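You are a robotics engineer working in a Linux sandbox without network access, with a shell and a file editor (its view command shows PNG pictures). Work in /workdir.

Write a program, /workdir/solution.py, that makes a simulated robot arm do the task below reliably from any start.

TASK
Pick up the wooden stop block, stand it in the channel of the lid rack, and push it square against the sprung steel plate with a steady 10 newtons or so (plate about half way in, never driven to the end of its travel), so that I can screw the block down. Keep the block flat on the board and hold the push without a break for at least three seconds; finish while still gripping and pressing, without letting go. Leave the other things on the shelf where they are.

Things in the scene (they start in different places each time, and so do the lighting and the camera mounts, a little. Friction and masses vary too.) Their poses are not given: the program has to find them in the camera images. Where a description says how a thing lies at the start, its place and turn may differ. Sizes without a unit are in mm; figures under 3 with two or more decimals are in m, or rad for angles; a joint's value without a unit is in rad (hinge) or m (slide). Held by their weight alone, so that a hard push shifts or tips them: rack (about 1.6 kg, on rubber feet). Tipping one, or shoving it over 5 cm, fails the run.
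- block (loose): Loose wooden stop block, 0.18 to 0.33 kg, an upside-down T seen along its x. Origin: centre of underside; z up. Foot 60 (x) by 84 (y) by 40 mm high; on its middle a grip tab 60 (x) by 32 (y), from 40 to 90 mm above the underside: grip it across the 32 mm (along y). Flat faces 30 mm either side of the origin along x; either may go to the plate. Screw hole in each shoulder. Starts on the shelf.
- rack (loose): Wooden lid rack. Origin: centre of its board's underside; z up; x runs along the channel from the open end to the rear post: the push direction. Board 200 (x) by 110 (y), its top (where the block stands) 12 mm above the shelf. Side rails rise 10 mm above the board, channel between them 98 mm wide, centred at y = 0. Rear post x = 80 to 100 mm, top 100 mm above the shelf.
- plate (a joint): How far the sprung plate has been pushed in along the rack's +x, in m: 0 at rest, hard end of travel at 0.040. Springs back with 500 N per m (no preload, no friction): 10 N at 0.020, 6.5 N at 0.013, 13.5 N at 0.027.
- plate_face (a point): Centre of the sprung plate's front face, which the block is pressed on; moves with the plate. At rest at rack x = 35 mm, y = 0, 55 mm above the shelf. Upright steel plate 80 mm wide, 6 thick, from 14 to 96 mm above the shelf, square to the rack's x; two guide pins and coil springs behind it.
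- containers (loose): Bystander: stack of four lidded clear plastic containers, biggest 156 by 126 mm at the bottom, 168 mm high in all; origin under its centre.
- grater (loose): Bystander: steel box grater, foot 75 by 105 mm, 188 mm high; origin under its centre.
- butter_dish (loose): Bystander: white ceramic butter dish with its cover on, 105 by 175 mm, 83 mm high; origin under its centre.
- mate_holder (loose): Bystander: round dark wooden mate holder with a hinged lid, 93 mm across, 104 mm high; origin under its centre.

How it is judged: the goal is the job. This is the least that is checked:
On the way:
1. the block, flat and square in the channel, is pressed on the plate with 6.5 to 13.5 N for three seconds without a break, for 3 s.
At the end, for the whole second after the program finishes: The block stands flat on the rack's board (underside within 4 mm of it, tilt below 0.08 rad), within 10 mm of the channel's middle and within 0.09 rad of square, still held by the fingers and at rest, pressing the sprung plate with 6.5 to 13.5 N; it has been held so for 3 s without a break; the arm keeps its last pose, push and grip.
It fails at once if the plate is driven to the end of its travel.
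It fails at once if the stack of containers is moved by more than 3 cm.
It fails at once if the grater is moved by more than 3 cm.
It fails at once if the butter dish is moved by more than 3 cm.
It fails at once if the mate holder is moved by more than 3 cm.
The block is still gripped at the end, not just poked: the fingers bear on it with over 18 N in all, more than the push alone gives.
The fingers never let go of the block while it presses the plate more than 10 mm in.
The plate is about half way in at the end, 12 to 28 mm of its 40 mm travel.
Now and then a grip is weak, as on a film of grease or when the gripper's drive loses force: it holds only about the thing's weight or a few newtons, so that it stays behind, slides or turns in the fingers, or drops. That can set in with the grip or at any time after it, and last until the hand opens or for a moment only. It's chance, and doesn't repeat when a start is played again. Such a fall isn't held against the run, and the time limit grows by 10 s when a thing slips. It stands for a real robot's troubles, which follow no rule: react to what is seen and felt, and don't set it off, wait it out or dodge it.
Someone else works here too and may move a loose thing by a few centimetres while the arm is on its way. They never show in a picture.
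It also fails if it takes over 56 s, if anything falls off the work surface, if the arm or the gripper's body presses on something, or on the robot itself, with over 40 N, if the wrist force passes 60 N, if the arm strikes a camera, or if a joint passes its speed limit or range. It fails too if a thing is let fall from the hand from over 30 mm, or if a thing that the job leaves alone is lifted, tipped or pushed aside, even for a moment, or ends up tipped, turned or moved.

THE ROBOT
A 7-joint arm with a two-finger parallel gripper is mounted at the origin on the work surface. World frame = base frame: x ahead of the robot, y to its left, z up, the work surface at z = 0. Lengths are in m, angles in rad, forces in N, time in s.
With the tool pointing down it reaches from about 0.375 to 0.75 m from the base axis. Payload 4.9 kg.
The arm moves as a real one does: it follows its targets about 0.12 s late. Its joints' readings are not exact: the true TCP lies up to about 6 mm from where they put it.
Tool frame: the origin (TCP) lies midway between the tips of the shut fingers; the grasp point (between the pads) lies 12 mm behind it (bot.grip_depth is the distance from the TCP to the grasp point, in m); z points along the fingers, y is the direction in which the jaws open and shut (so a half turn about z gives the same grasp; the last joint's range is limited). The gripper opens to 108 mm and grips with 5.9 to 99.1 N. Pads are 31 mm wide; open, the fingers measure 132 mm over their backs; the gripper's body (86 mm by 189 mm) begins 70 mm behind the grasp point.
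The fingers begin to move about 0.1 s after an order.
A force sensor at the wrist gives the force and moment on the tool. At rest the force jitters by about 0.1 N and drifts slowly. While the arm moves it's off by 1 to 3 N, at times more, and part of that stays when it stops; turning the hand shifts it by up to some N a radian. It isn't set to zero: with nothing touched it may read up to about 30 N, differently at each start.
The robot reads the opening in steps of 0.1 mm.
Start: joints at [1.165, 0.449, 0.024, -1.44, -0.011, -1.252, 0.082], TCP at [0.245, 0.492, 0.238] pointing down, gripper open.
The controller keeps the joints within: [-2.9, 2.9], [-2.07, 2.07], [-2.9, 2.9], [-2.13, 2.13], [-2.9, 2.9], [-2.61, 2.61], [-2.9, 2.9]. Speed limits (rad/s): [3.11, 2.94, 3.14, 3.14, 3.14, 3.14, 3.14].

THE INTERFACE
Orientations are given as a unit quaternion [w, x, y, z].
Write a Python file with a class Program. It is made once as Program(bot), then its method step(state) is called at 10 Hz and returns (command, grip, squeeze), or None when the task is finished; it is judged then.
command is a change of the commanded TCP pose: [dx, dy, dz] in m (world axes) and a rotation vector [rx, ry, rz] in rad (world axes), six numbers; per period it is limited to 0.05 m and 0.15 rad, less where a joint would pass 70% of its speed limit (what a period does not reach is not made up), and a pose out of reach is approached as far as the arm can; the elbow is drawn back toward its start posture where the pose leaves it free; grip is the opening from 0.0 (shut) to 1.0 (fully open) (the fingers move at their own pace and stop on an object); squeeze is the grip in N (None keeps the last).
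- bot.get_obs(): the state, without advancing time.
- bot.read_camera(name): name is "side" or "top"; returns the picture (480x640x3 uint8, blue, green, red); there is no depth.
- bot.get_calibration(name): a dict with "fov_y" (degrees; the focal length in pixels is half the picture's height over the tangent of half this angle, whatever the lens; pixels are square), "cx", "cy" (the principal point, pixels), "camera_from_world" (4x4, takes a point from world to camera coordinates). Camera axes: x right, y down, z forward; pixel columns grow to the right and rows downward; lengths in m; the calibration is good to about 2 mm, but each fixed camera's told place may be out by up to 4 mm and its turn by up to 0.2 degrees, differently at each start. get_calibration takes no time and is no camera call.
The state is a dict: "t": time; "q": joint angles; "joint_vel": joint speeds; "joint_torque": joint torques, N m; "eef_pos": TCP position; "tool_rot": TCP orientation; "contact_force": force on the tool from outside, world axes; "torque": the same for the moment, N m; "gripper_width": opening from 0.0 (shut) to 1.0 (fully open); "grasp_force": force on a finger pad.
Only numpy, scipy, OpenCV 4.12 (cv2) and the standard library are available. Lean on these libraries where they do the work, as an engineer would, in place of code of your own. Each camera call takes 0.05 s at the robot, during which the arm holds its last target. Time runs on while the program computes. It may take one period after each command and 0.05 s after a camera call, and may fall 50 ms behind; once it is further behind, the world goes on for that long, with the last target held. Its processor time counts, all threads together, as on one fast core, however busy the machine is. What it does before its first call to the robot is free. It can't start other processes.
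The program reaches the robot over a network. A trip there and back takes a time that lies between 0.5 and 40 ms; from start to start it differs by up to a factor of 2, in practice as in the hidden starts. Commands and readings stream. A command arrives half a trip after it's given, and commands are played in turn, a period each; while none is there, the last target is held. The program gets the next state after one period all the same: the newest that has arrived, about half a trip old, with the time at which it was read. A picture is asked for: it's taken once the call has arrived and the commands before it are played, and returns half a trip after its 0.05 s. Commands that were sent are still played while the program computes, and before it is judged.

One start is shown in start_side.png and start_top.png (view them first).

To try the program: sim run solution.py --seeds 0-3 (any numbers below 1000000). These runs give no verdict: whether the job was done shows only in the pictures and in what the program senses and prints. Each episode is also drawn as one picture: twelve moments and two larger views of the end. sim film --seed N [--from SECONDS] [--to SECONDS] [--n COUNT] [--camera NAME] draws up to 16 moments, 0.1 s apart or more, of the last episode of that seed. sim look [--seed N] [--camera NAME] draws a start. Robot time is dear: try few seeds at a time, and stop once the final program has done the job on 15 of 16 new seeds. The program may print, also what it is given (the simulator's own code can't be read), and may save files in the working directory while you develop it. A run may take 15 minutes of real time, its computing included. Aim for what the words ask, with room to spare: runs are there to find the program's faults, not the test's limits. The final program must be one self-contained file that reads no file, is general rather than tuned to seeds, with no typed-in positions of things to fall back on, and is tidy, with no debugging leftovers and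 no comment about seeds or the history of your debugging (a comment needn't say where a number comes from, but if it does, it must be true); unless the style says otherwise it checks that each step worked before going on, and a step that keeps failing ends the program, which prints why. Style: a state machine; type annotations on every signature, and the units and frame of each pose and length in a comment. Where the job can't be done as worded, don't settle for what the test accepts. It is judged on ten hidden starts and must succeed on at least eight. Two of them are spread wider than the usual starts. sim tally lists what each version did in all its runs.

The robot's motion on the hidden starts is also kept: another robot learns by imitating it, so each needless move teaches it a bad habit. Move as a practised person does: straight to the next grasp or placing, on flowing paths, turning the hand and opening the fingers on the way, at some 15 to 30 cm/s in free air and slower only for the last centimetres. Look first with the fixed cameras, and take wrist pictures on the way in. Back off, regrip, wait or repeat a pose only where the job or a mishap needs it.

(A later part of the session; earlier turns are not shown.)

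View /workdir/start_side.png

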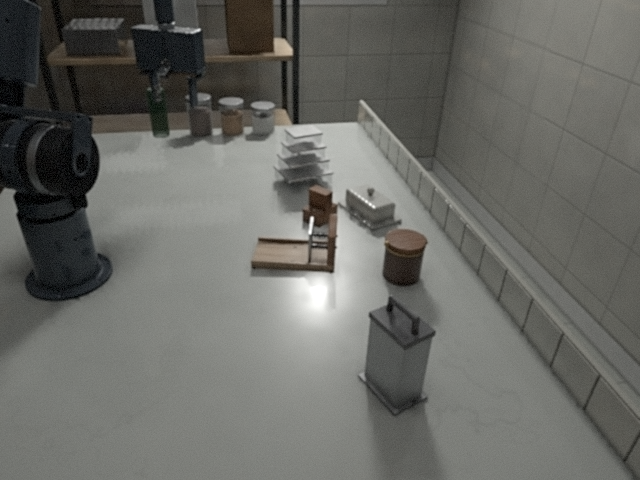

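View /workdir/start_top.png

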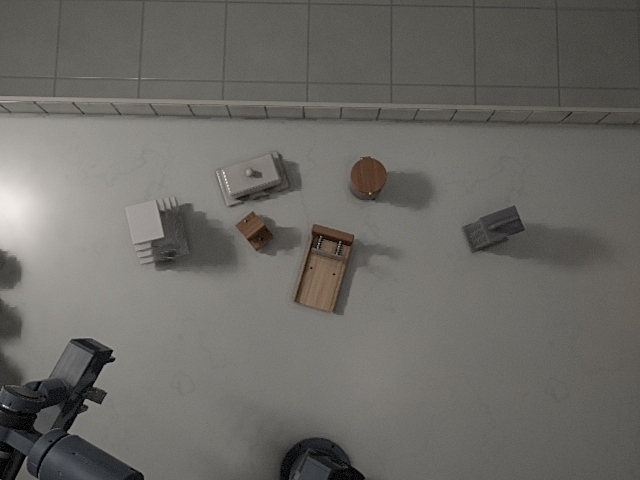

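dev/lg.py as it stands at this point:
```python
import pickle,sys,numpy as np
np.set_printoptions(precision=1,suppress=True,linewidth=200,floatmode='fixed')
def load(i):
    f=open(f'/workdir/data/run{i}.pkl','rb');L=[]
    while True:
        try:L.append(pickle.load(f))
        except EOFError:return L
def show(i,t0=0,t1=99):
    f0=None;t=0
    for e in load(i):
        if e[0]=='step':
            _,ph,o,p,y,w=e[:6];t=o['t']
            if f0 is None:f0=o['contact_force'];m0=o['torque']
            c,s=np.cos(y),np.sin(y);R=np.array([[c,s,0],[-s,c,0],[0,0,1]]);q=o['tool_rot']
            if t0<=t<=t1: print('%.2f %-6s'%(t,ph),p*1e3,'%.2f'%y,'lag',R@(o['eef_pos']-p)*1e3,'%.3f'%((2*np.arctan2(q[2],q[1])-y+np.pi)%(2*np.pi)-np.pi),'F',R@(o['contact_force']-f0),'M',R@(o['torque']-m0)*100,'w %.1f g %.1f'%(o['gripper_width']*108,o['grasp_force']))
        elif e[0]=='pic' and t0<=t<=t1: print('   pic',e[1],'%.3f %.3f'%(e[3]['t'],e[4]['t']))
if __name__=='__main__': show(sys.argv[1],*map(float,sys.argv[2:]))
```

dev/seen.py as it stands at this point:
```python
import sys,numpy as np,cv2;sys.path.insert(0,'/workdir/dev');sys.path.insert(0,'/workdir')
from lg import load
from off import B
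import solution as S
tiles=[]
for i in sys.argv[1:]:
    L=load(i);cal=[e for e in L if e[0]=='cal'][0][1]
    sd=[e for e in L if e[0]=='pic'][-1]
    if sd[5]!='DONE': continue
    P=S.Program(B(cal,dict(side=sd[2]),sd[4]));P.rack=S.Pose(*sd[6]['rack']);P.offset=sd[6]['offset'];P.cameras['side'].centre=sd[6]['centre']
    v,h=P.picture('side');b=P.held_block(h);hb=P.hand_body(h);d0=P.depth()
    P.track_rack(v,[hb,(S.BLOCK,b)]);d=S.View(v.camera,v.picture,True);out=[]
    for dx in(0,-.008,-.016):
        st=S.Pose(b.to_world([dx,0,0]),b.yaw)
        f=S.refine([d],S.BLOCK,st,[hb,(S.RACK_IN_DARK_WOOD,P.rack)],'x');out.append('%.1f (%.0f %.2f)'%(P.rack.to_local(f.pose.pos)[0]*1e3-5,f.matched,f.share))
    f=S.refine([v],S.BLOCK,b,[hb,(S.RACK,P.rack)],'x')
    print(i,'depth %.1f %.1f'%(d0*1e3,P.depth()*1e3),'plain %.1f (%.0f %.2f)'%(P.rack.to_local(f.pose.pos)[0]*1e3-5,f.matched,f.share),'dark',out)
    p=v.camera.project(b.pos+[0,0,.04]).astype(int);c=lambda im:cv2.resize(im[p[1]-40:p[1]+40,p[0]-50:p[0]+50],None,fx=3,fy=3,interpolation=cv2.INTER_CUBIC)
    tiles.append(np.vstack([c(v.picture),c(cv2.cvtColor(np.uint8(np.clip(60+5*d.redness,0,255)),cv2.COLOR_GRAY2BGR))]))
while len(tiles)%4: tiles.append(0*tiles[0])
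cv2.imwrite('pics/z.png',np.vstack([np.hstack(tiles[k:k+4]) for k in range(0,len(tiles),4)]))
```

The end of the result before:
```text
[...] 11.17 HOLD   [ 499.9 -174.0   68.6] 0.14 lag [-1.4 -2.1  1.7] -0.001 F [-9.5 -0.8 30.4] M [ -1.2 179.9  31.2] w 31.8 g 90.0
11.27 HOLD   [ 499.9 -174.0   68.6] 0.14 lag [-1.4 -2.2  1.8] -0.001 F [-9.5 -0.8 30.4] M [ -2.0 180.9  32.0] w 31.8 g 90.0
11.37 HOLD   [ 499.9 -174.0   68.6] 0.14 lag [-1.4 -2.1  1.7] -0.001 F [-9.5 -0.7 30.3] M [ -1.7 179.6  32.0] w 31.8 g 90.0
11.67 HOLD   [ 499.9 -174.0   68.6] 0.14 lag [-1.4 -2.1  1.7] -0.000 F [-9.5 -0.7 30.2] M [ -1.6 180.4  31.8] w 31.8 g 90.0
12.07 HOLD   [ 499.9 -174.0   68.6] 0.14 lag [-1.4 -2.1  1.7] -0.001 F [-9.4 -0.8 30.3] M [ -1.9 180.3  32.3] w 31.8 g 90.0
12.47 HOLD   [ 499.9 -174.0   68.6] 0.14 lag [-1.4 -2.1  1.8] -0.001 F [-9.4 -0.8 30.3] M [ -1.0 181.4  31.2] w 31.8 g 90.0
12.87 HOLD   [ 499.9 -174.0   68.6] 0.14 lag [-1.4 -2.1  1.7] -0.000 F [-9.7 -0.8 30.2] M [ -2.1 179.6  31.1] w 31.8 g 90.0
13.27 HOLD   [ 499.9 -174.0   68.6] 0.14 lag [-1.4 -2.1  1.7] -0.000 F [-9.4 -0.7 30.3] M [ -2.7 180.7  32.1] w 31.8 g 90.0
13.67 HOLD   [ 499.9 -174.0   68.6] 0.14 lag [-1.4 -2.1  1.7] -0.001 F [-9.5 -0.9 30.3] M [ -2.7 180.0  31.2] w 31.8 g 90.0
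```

```bash
cd /workdir && python3 dev/lg.py 38 7.6 12.2 | cut -c1-150; echo; python3 dev/lg.py 37 10 11.7 | cut -c1-150; python3 dev/seen.py 38 37 34 27
```

View /workdir/pics/z.png

```text
7.62 LOWER  [ 413.3 -246.8   78.2] 0.13 lag [ 0.1 -0.0  3.7] 0.000 F [ 0.1  0.1 -2.6] M [  1.9   0.3 -29.3] w 32.1 g 24.9
7.72 LOWER  [ 413.3 -246.8   76.8] 0.13 lag [ 0.1 -0.0  3.7] 0.000 F [ 0.2  0.3 -2.5] M [  2.7   0.9 -30.6] w 32.1 g 24.9
7.82 LOWER  [ 413.3 -246.8   75.4] 0.13 lag [0.1 0.0 3.6] 0.000 F [ 0.0 -0.1 -2.3] M [  1.4   1.9 -27.5] w 32.1 g 24.9
7.92 LOWER  [ 413.3 -246.8   74.0] 0.13 lag [ 0.1 -0.0  3.6] 0.000 F [ 0.3  0.3 -2.4] M [  2.0   1.1 -29.5] w 32.1 g 24.9
8.02 LOWER  [ 413.3 -246.8   72.6] 0.13 lag [0.1 0.0 3.6] 0.000 F [ 0.3  0.4 -2.7] M [  3.1   0.3 -28.8] w 32.1 g 24.9
8.12 LOWER  [ 413.3 -246.8   71.4] 0.13 lag [0.1 0.0 3.4] -0.000 F [ 0.3 -0.1 -2.5] M [  3.0   1.0 -28.6] w 32.1 g 24.9
8.22 LOWER  [ 413.3 -246.8   70.6] 0.13 lag [0.0 0.0 2.8] -0.000 F [-0.0 -0.1 -2.3] M [  3.4   1.4 -28.2] w 32.1 g 24.9
8.32 LOWER  [ 413.3 -246.8   69.8] 0.13 lag [0.0 0.0 2.3] -0.000 F [ 0.1 -0.1 -2.6] M [  1.9  -0.1 -28.7] w 32.1 g 24.9
8.42 PUSH   [ 414.3 -246.7   68.9] 0.13 lag [-0.9 -0.0  2.2] 0.000 F [0.5 1.2 2.6] M [ 16.3  -7.4 -27.9] w 32.1 g 24.9
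8.52 PUSH   [ 416.3 -246.1   68.6] 0.13 lag [-2.7 -0.4  2.2] 0.000 F [-2.3  7.1 26.2] M [105.4  83.9 -36.9] w 31.8 g 89.9
8.62 PUSH   [ 419.2 -245.2   68.6] 0.13 lag [-5.7 -0.9  2.1] 0.000 F [-6.0  9.5 40.1] M [152.4 161.1 -34.3] w 31.8 g 89.9
8.72 PUSH   [ 422.1 -244.5   68.7] 0.13 lag [-8.4 -1.3  2.0] -0.000 F [-9.2  5.7 40.2] M [ 74.7 203.1 -32.6] w 31.8 g 89.9
8.82 PUSH   [ 425.1 -244.1   68.5] 0.13 lag [-9.2 -1.9  2.2] -0.001 F [-9.3  1.5 31.5] M [  5.3 213.7 -31.5] w 31.8 g 89.9
8.92 PUSH   [ 428.1 -243.7   68.3] 0.13 lag [-9.4 -2.0  2.4] -0.001 F [-9.2  0.2 30.6] M [-11.4 218.8 -29.2] w 31.8 g 89.9
9.02 PUSH   [ 431.0 -243.4   68.2] 0.13 lag [-9.5 -2.1  2.6] -0.001 F [-9.2  0.8 32.1] M [ -9.5 229.2 -29.9] w 31.8 g 89.9
9.12 PUSH   [ 434.0 -243.0   68.0] 0.13 lag [-9.5 -2.1  2.6] -0.001 F [-10.3   0.1  34.3] M [ -3.6 241.0 -30.2] w 31.8 g 89.9
9.22 PUSH   [ 437.0 -242.6   68.0] 0.13 lag [-9.6 -2.1  2.6] -0.001 F [-9.9  0.0 36.2] M [ -1.1 250.9 -28.9] w 31.8 g 89.9
9.32 PUSH   [ 440.0 -242.2   67.9] 0.13 lag [-9.6 -2.2  2.7] -0.001 F [-10.8   0.4  36.9] M [ -0.8 257.6 -29.3] w 31.8 g 89.9
9.42 PUSH   [ 442.9 -241.8   67.9] 0.13 lag [-9.7 -2.3  2.7] -0.001 F [-10.9  -0.0  37.3] M [  1.7 260.5 -29.2] w 31.8 g 89.9
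9.52 PUSH   [ 445.9 -241.5   67.9] 0.13 lag [-9.6 -2.3  2.7] -0.001 F [-10.7   0.2  37.4] M [  0.5 260.5 -29.5] w 31.8 g 89.9
9.62 PUSH   [ 448.9 -241.1   67.9] 0.13 lag [-9.6 -2.3  2.7] -0.001 F [-10.9  -0.4  37.7] M [ -3.3 282.5 -23.2] w 31.8 g 89.9
9.72 PUSH   [ 451.9 -240.7   67.9] 0.13 lag [-10.0  -2.3   2.7] -0.001 F [-12.3  -0.1  38.6] M [  0.1 290.9 -22.8] w 31.8 g 89.9
9.82 PUSH   [ 454.8 -240.3   67.9] 0.13 lag [-10.4  -2.3   2.7] -0.001 F [-13.5   0.2  39.6] M [  0.5 314.8 -17.8] w 31.8 g 89.9
9.92 PUSH   [ 457.8 -239.9   67.9] 0.13 lag [-10.9  -2.3   2.6] -0.001 F [-14.9   1.1  40.2] M [  0.4 336.9 -13.7] w 31.8 g 89.9
10.02 PUSH   [ 460.8 -239.5   68.0] 0.13 lag [-11.3  -2.4   2.6] -0.001 F [-16.3   1.2  39.9] M [ -0.1 360.6  -7.8] w 31.8 g 89.9
10.12 PUSH   [ 462.5 -239.3   68.0] 0.13 lag [-10.4  -2.4   2.6] -0.001 F [-17.6   0.9  39.5] M [ -0.2 380.9  -1.7] w 31.8 g 89.9
10.22 PUSH   [ 463.7 -239.1   68.0] 0.13 lag [-9.1 -2.4  2.5] -0.001 F [-18.2   1.8  40.3] M [  1.0 406.9   2.9] w 31.8 g 89.9
10.32 PUSH   [ 464.7 -239.0   68.1] 0.13 lag [-8.0 -2.4  2.5] -0.001 F [-19.2   1.0  41.0] M [-10.7 428.8   4.9] w 31.8 g 89.9
10.42 PUSH   [ 465.4 -238.9   68.1] 0.13 lag [-7.4 -2.4  2.4] -0.001 F [-20.0   0.2  40.2] M [-17.4 440.8   6.2] w 31.8 g 89.9
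10.52 PUSH   [ 466.0 -238.8   68.2] 0.13 lag [-7.0 -2.4  2.4] -0.001 F [-20.3   0.6  39.3] M [-21.5 447.5   6.0] w 31.8 g 89.9
10.62 PUSH   [ 466.5 -238.7   68.2] 0.13 lag [-6.8 -2.4  2.4] -0.001 F [-20.3   0.4  38.7] M [-23.3 451.8   6.9] w 31.8 g 89.9
10.72 PUSH   [ 466.5 -238.7   68.2] 0.13 lag [-6.2 -2.4  2.4] -0.001 F [-20.3   0.2  38.6] M [-25.6 456.0   6.6] w 31.8 g 89.9
10.82 PUSH   [ 467.0 -238.7   68.2] 0.13 lag [-6.2 -2.3  2.4] -0.001 F [-20.7   0.3  38.6] M [-25.9 460.9   6.9] w 31.8 g 89.9
10.92 PUSH   [ 467.5 -238.6   68.3] 0.13 lag [-6.6 -2.4  2.2] -0.001 F [-21.5   0.9  44.5] M [ -6.8 474.5   8.9] w 31.8 g 89.9
11.02 PUSH   [ 467.9 -238.5   68.5] 0.13 lag [-7.1 -2.4  2.0] -0.001 F [-22.9   1.6  46.3] M [ -1.9 497.7   8.6] w 31.8 g 89.9
11.12 PUSH   [ 467.9 -238.5   68.6] 0.13 lag [-6.7 -2.4  1.9] -0.001 F [-22.1   1.2  43.5] M [ -8.8 481.0   8.0] w 31.8 g 89.9
11.22 PUSH   [ 468.4 -238.4   68.6] 0.13 lag [-6.6 -2.4  1.9] -0.001 F [-20.5  -0.0  38.7] M [-34.1 441.8   4.3] w 31.8 g 89.9
11.32 PUSH   [ 467.9 -238.5   68.6] 0.13 lag [-4.9 -2.3  2.0] -0.001 F [-17.5  -1.4  35.8] M [-63.6 382.9  -9.8] w 31.8 g 89.9
11.42 PUSH   [ 467.9 -238.5   68.6] 0.13 lag [-4.8 -2.4  1.9] -0.001 F [-19.3   0.1  40.2] M [-25.0 423.0  -7.8] w 31.8 g 89.9
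11.52 PUSH   [ 467.9 -238.5   68.6] 0.13 lag [-4.7 -2.4  2.0] -0.001 F [-20.1   1.1  39.0] M [ -6.6 442.6  -6.9] w 31.8 g 89.9
11.62 HOLD   [ 467.0 -238.6   69.1] 0.13 lag [-3.7 -2.4  1.4] -0.001 F [-19.5   0.9  39.2] M [-13.2 428.7  -6.2] w 31.8 g 89.9
11.72 HOLD   [ 466.7 -238.7   69.2] 0.13 lag [-3.5 -2.4  1.3] -0.001 F [-18.6   0.3  37.8] M [-31.5 404.8  -7.2] w 31.8 g 89.9
11.82 HOLD   [ 466.5 -238.7   69.2] 0.13 lag [-3.3 -2.3  1.3] -0.001 F [-16.4  -0.7  31.6] M [-52.7 353.9  -9.3] w 31.8 g 89.9
11.92 HOLD   [ 466.4 -238.7   69.1] 0.13 lag [-3.3 -2.3  1.5] -0.001 F [-14.7  -1.4  27.9] M [-68.3 319.6  -9.5] w 31.8 g 89.9
12.02 HOLD   [ 466.3 -238.8   69.0] 0.13 lag [-3.2 -2.3  1.6] -0.001 F [-14.0  -1.5  27.7] M [-68.7 305.7 -10.4] w 31.8 g 89.9
12.12 HOLD   [ 466.2 -238.8   68.9] 0.13 lag [-3.1 -2.3  1.7] -0.001 F [-13.9  -1.2  28.8] M [-60.8 300.9  -9.4] w 31.8 g 89.9

10.06 PUSH   [502.8  56.7  67.6] 0.19 lag [-6.3 -1.6  2.1] 0.001 F [-14.0   1.2  42.4] M [-82.4 319.0   6.9] w 31.8 g 90.0
10.16 PUSH   [503.9  57.0  67.7] 0.19 lag [-5.6 -1.6  2.0] 0.001 F [-15.1   1.4  42.5] M [-77.3 333.2  11.0] w 31.8 g 90.0
10.26 PUSH   [504.8  57.2  67.7] 0.19 lag [-5.1 -1.6  2.0] 0.001 F [-15.2   1.3  41.7] M [-77.3 340.4  12.6] w 31.8 g 90.0
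10.36 PUSH   [505.3  57.3  67.8] 0.19 lag [-4.6 -1.6  2.0] 0.001 F [-16.0   1.3  40.6] M [-76.9 346.8  13.7] w 31.8 g 90.0
10.46 PUSH   [505.8  57.4  67.8] 0.19 lag [-4.4 -1.6  1.9] 0.001 F [-16.0   1.5  40.4] M [-76.7 354.1  15.2] w 31.8 g 90.0
10.56 PUSH   [506.3  57.5  67.8] 0.19 lag [-4.3 -1.6  1.9] 0.001 F [-16.2   1.0  39.9] M [-76.0 357.0  17.1] w 31.8 g 90.0
10.66 PUSH   [506.3  57.5  67.8] 0.19 lag [-3.9 -1.6  1.9] 0.001 F [-16.6   1.1  39.6] M [-77.8 359.8  17.7] w 31.8 g 90.0
10.76 PUSH   [506.3  57.5  67.8] 0.19 lag [-3.5 -1.6  1.9] 0.001 F [-17.0   1.1  39.7] M [-76.3 364.1  18.8] w 31.8 g 90.0
10.86 HOLD   [505.3  57.3  68.3] 0.19 lag [-2.3 -1.6  1.4] 0.001 F [-17.9   1.6  45.0] M [-62.4 380.8  19.5] w 31.8 g 90.0
10.96 HOLD   [505.0  57.3  68.7] 0.19 lag [-2.0 -1.6  1.0] 0.001 F [-18.8   1.8  47.5] M [-54.5 398.1  17.5] w 31.8 g 90.0
11.06 HOLD   [504.9  57.3  68.8] 0.19 lag [-2.0 -1.6  1.0] 0.001 F [-14.7   0.6  36.7] M [-84.8 312.2  17.0] w 31.8 g 90.0
11.16 HOLD   [504.9  57.3  68.8] 0.19 lag [-2.0 -1.6  1.0] 0.001 F [-12.6  -0.3  30.9] M [-104.4  265.2   17.1] w 31.8 g 90.0
11.26 HOLD   [504.9  57.3  68.7] 0.19 lag [-2.0 -1.6  1.1] 0.001 F [-11.7  -0.4  29.4] M [-109.3  246.6   17.0] w 31.8 g 90.0
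11.36 HOLD   [504.9  57.3  68.6] 0.19 lag [-2.1 -1.6  1.2] 0.001 F [-11.6  -0.3  29.8] M [-106.3  245.4   18.2] w 31.8 g 90.0
11.46 HOLD   [504.9  57.3  68.6] 0.19 lag [-2.1 -1.6  1.2] 0.001 F [-11.9  -0.2  31.1] M [-103.2  251.6   17.6] w 31.8 g 90.0
11.56 HOLD   [504.9  57.3  68.6] 0.19 lag [-2.1 -1.6  1.2] 0.001 F [-12.0  -0.1  32.0] M [-102.0  256.4   17.3] w 31.8 g 90.0
11.66 HOLD   [504.9  57.3  68.6] 0.19 lag [-2.0 -1.6  1.2] 0.001 F [-12.2   0.0  32.1] M [-101.9  257.0   17.4] w 31.8 g 90.0
38 depth 23.8 23.8 plain 24.0 (21 0.62) dark ['23.8 (67 0.80)', '23.8 (67 0.80)', '6.5 (1 0.02)']
37 depth 20.1 20.1 plain 19.8 (33 0.88) dark ['20.3 (47 0.67)', '20.2 (45 0.66)', '20.2 (48 0.69)']
34 depth 16.7 16.7 plain 16.9 (32 0.87) dark ['16.7 (71 0.89)', '16.7 (71 0.89)', '16.7 (71 0.89)']
27 depth 20.5 20.5 plain 19.3 (21 0.51) dark ['20.0 (59 0.84)', '20.0 (58 0.83)', '20.0 (58 0.83)']
```

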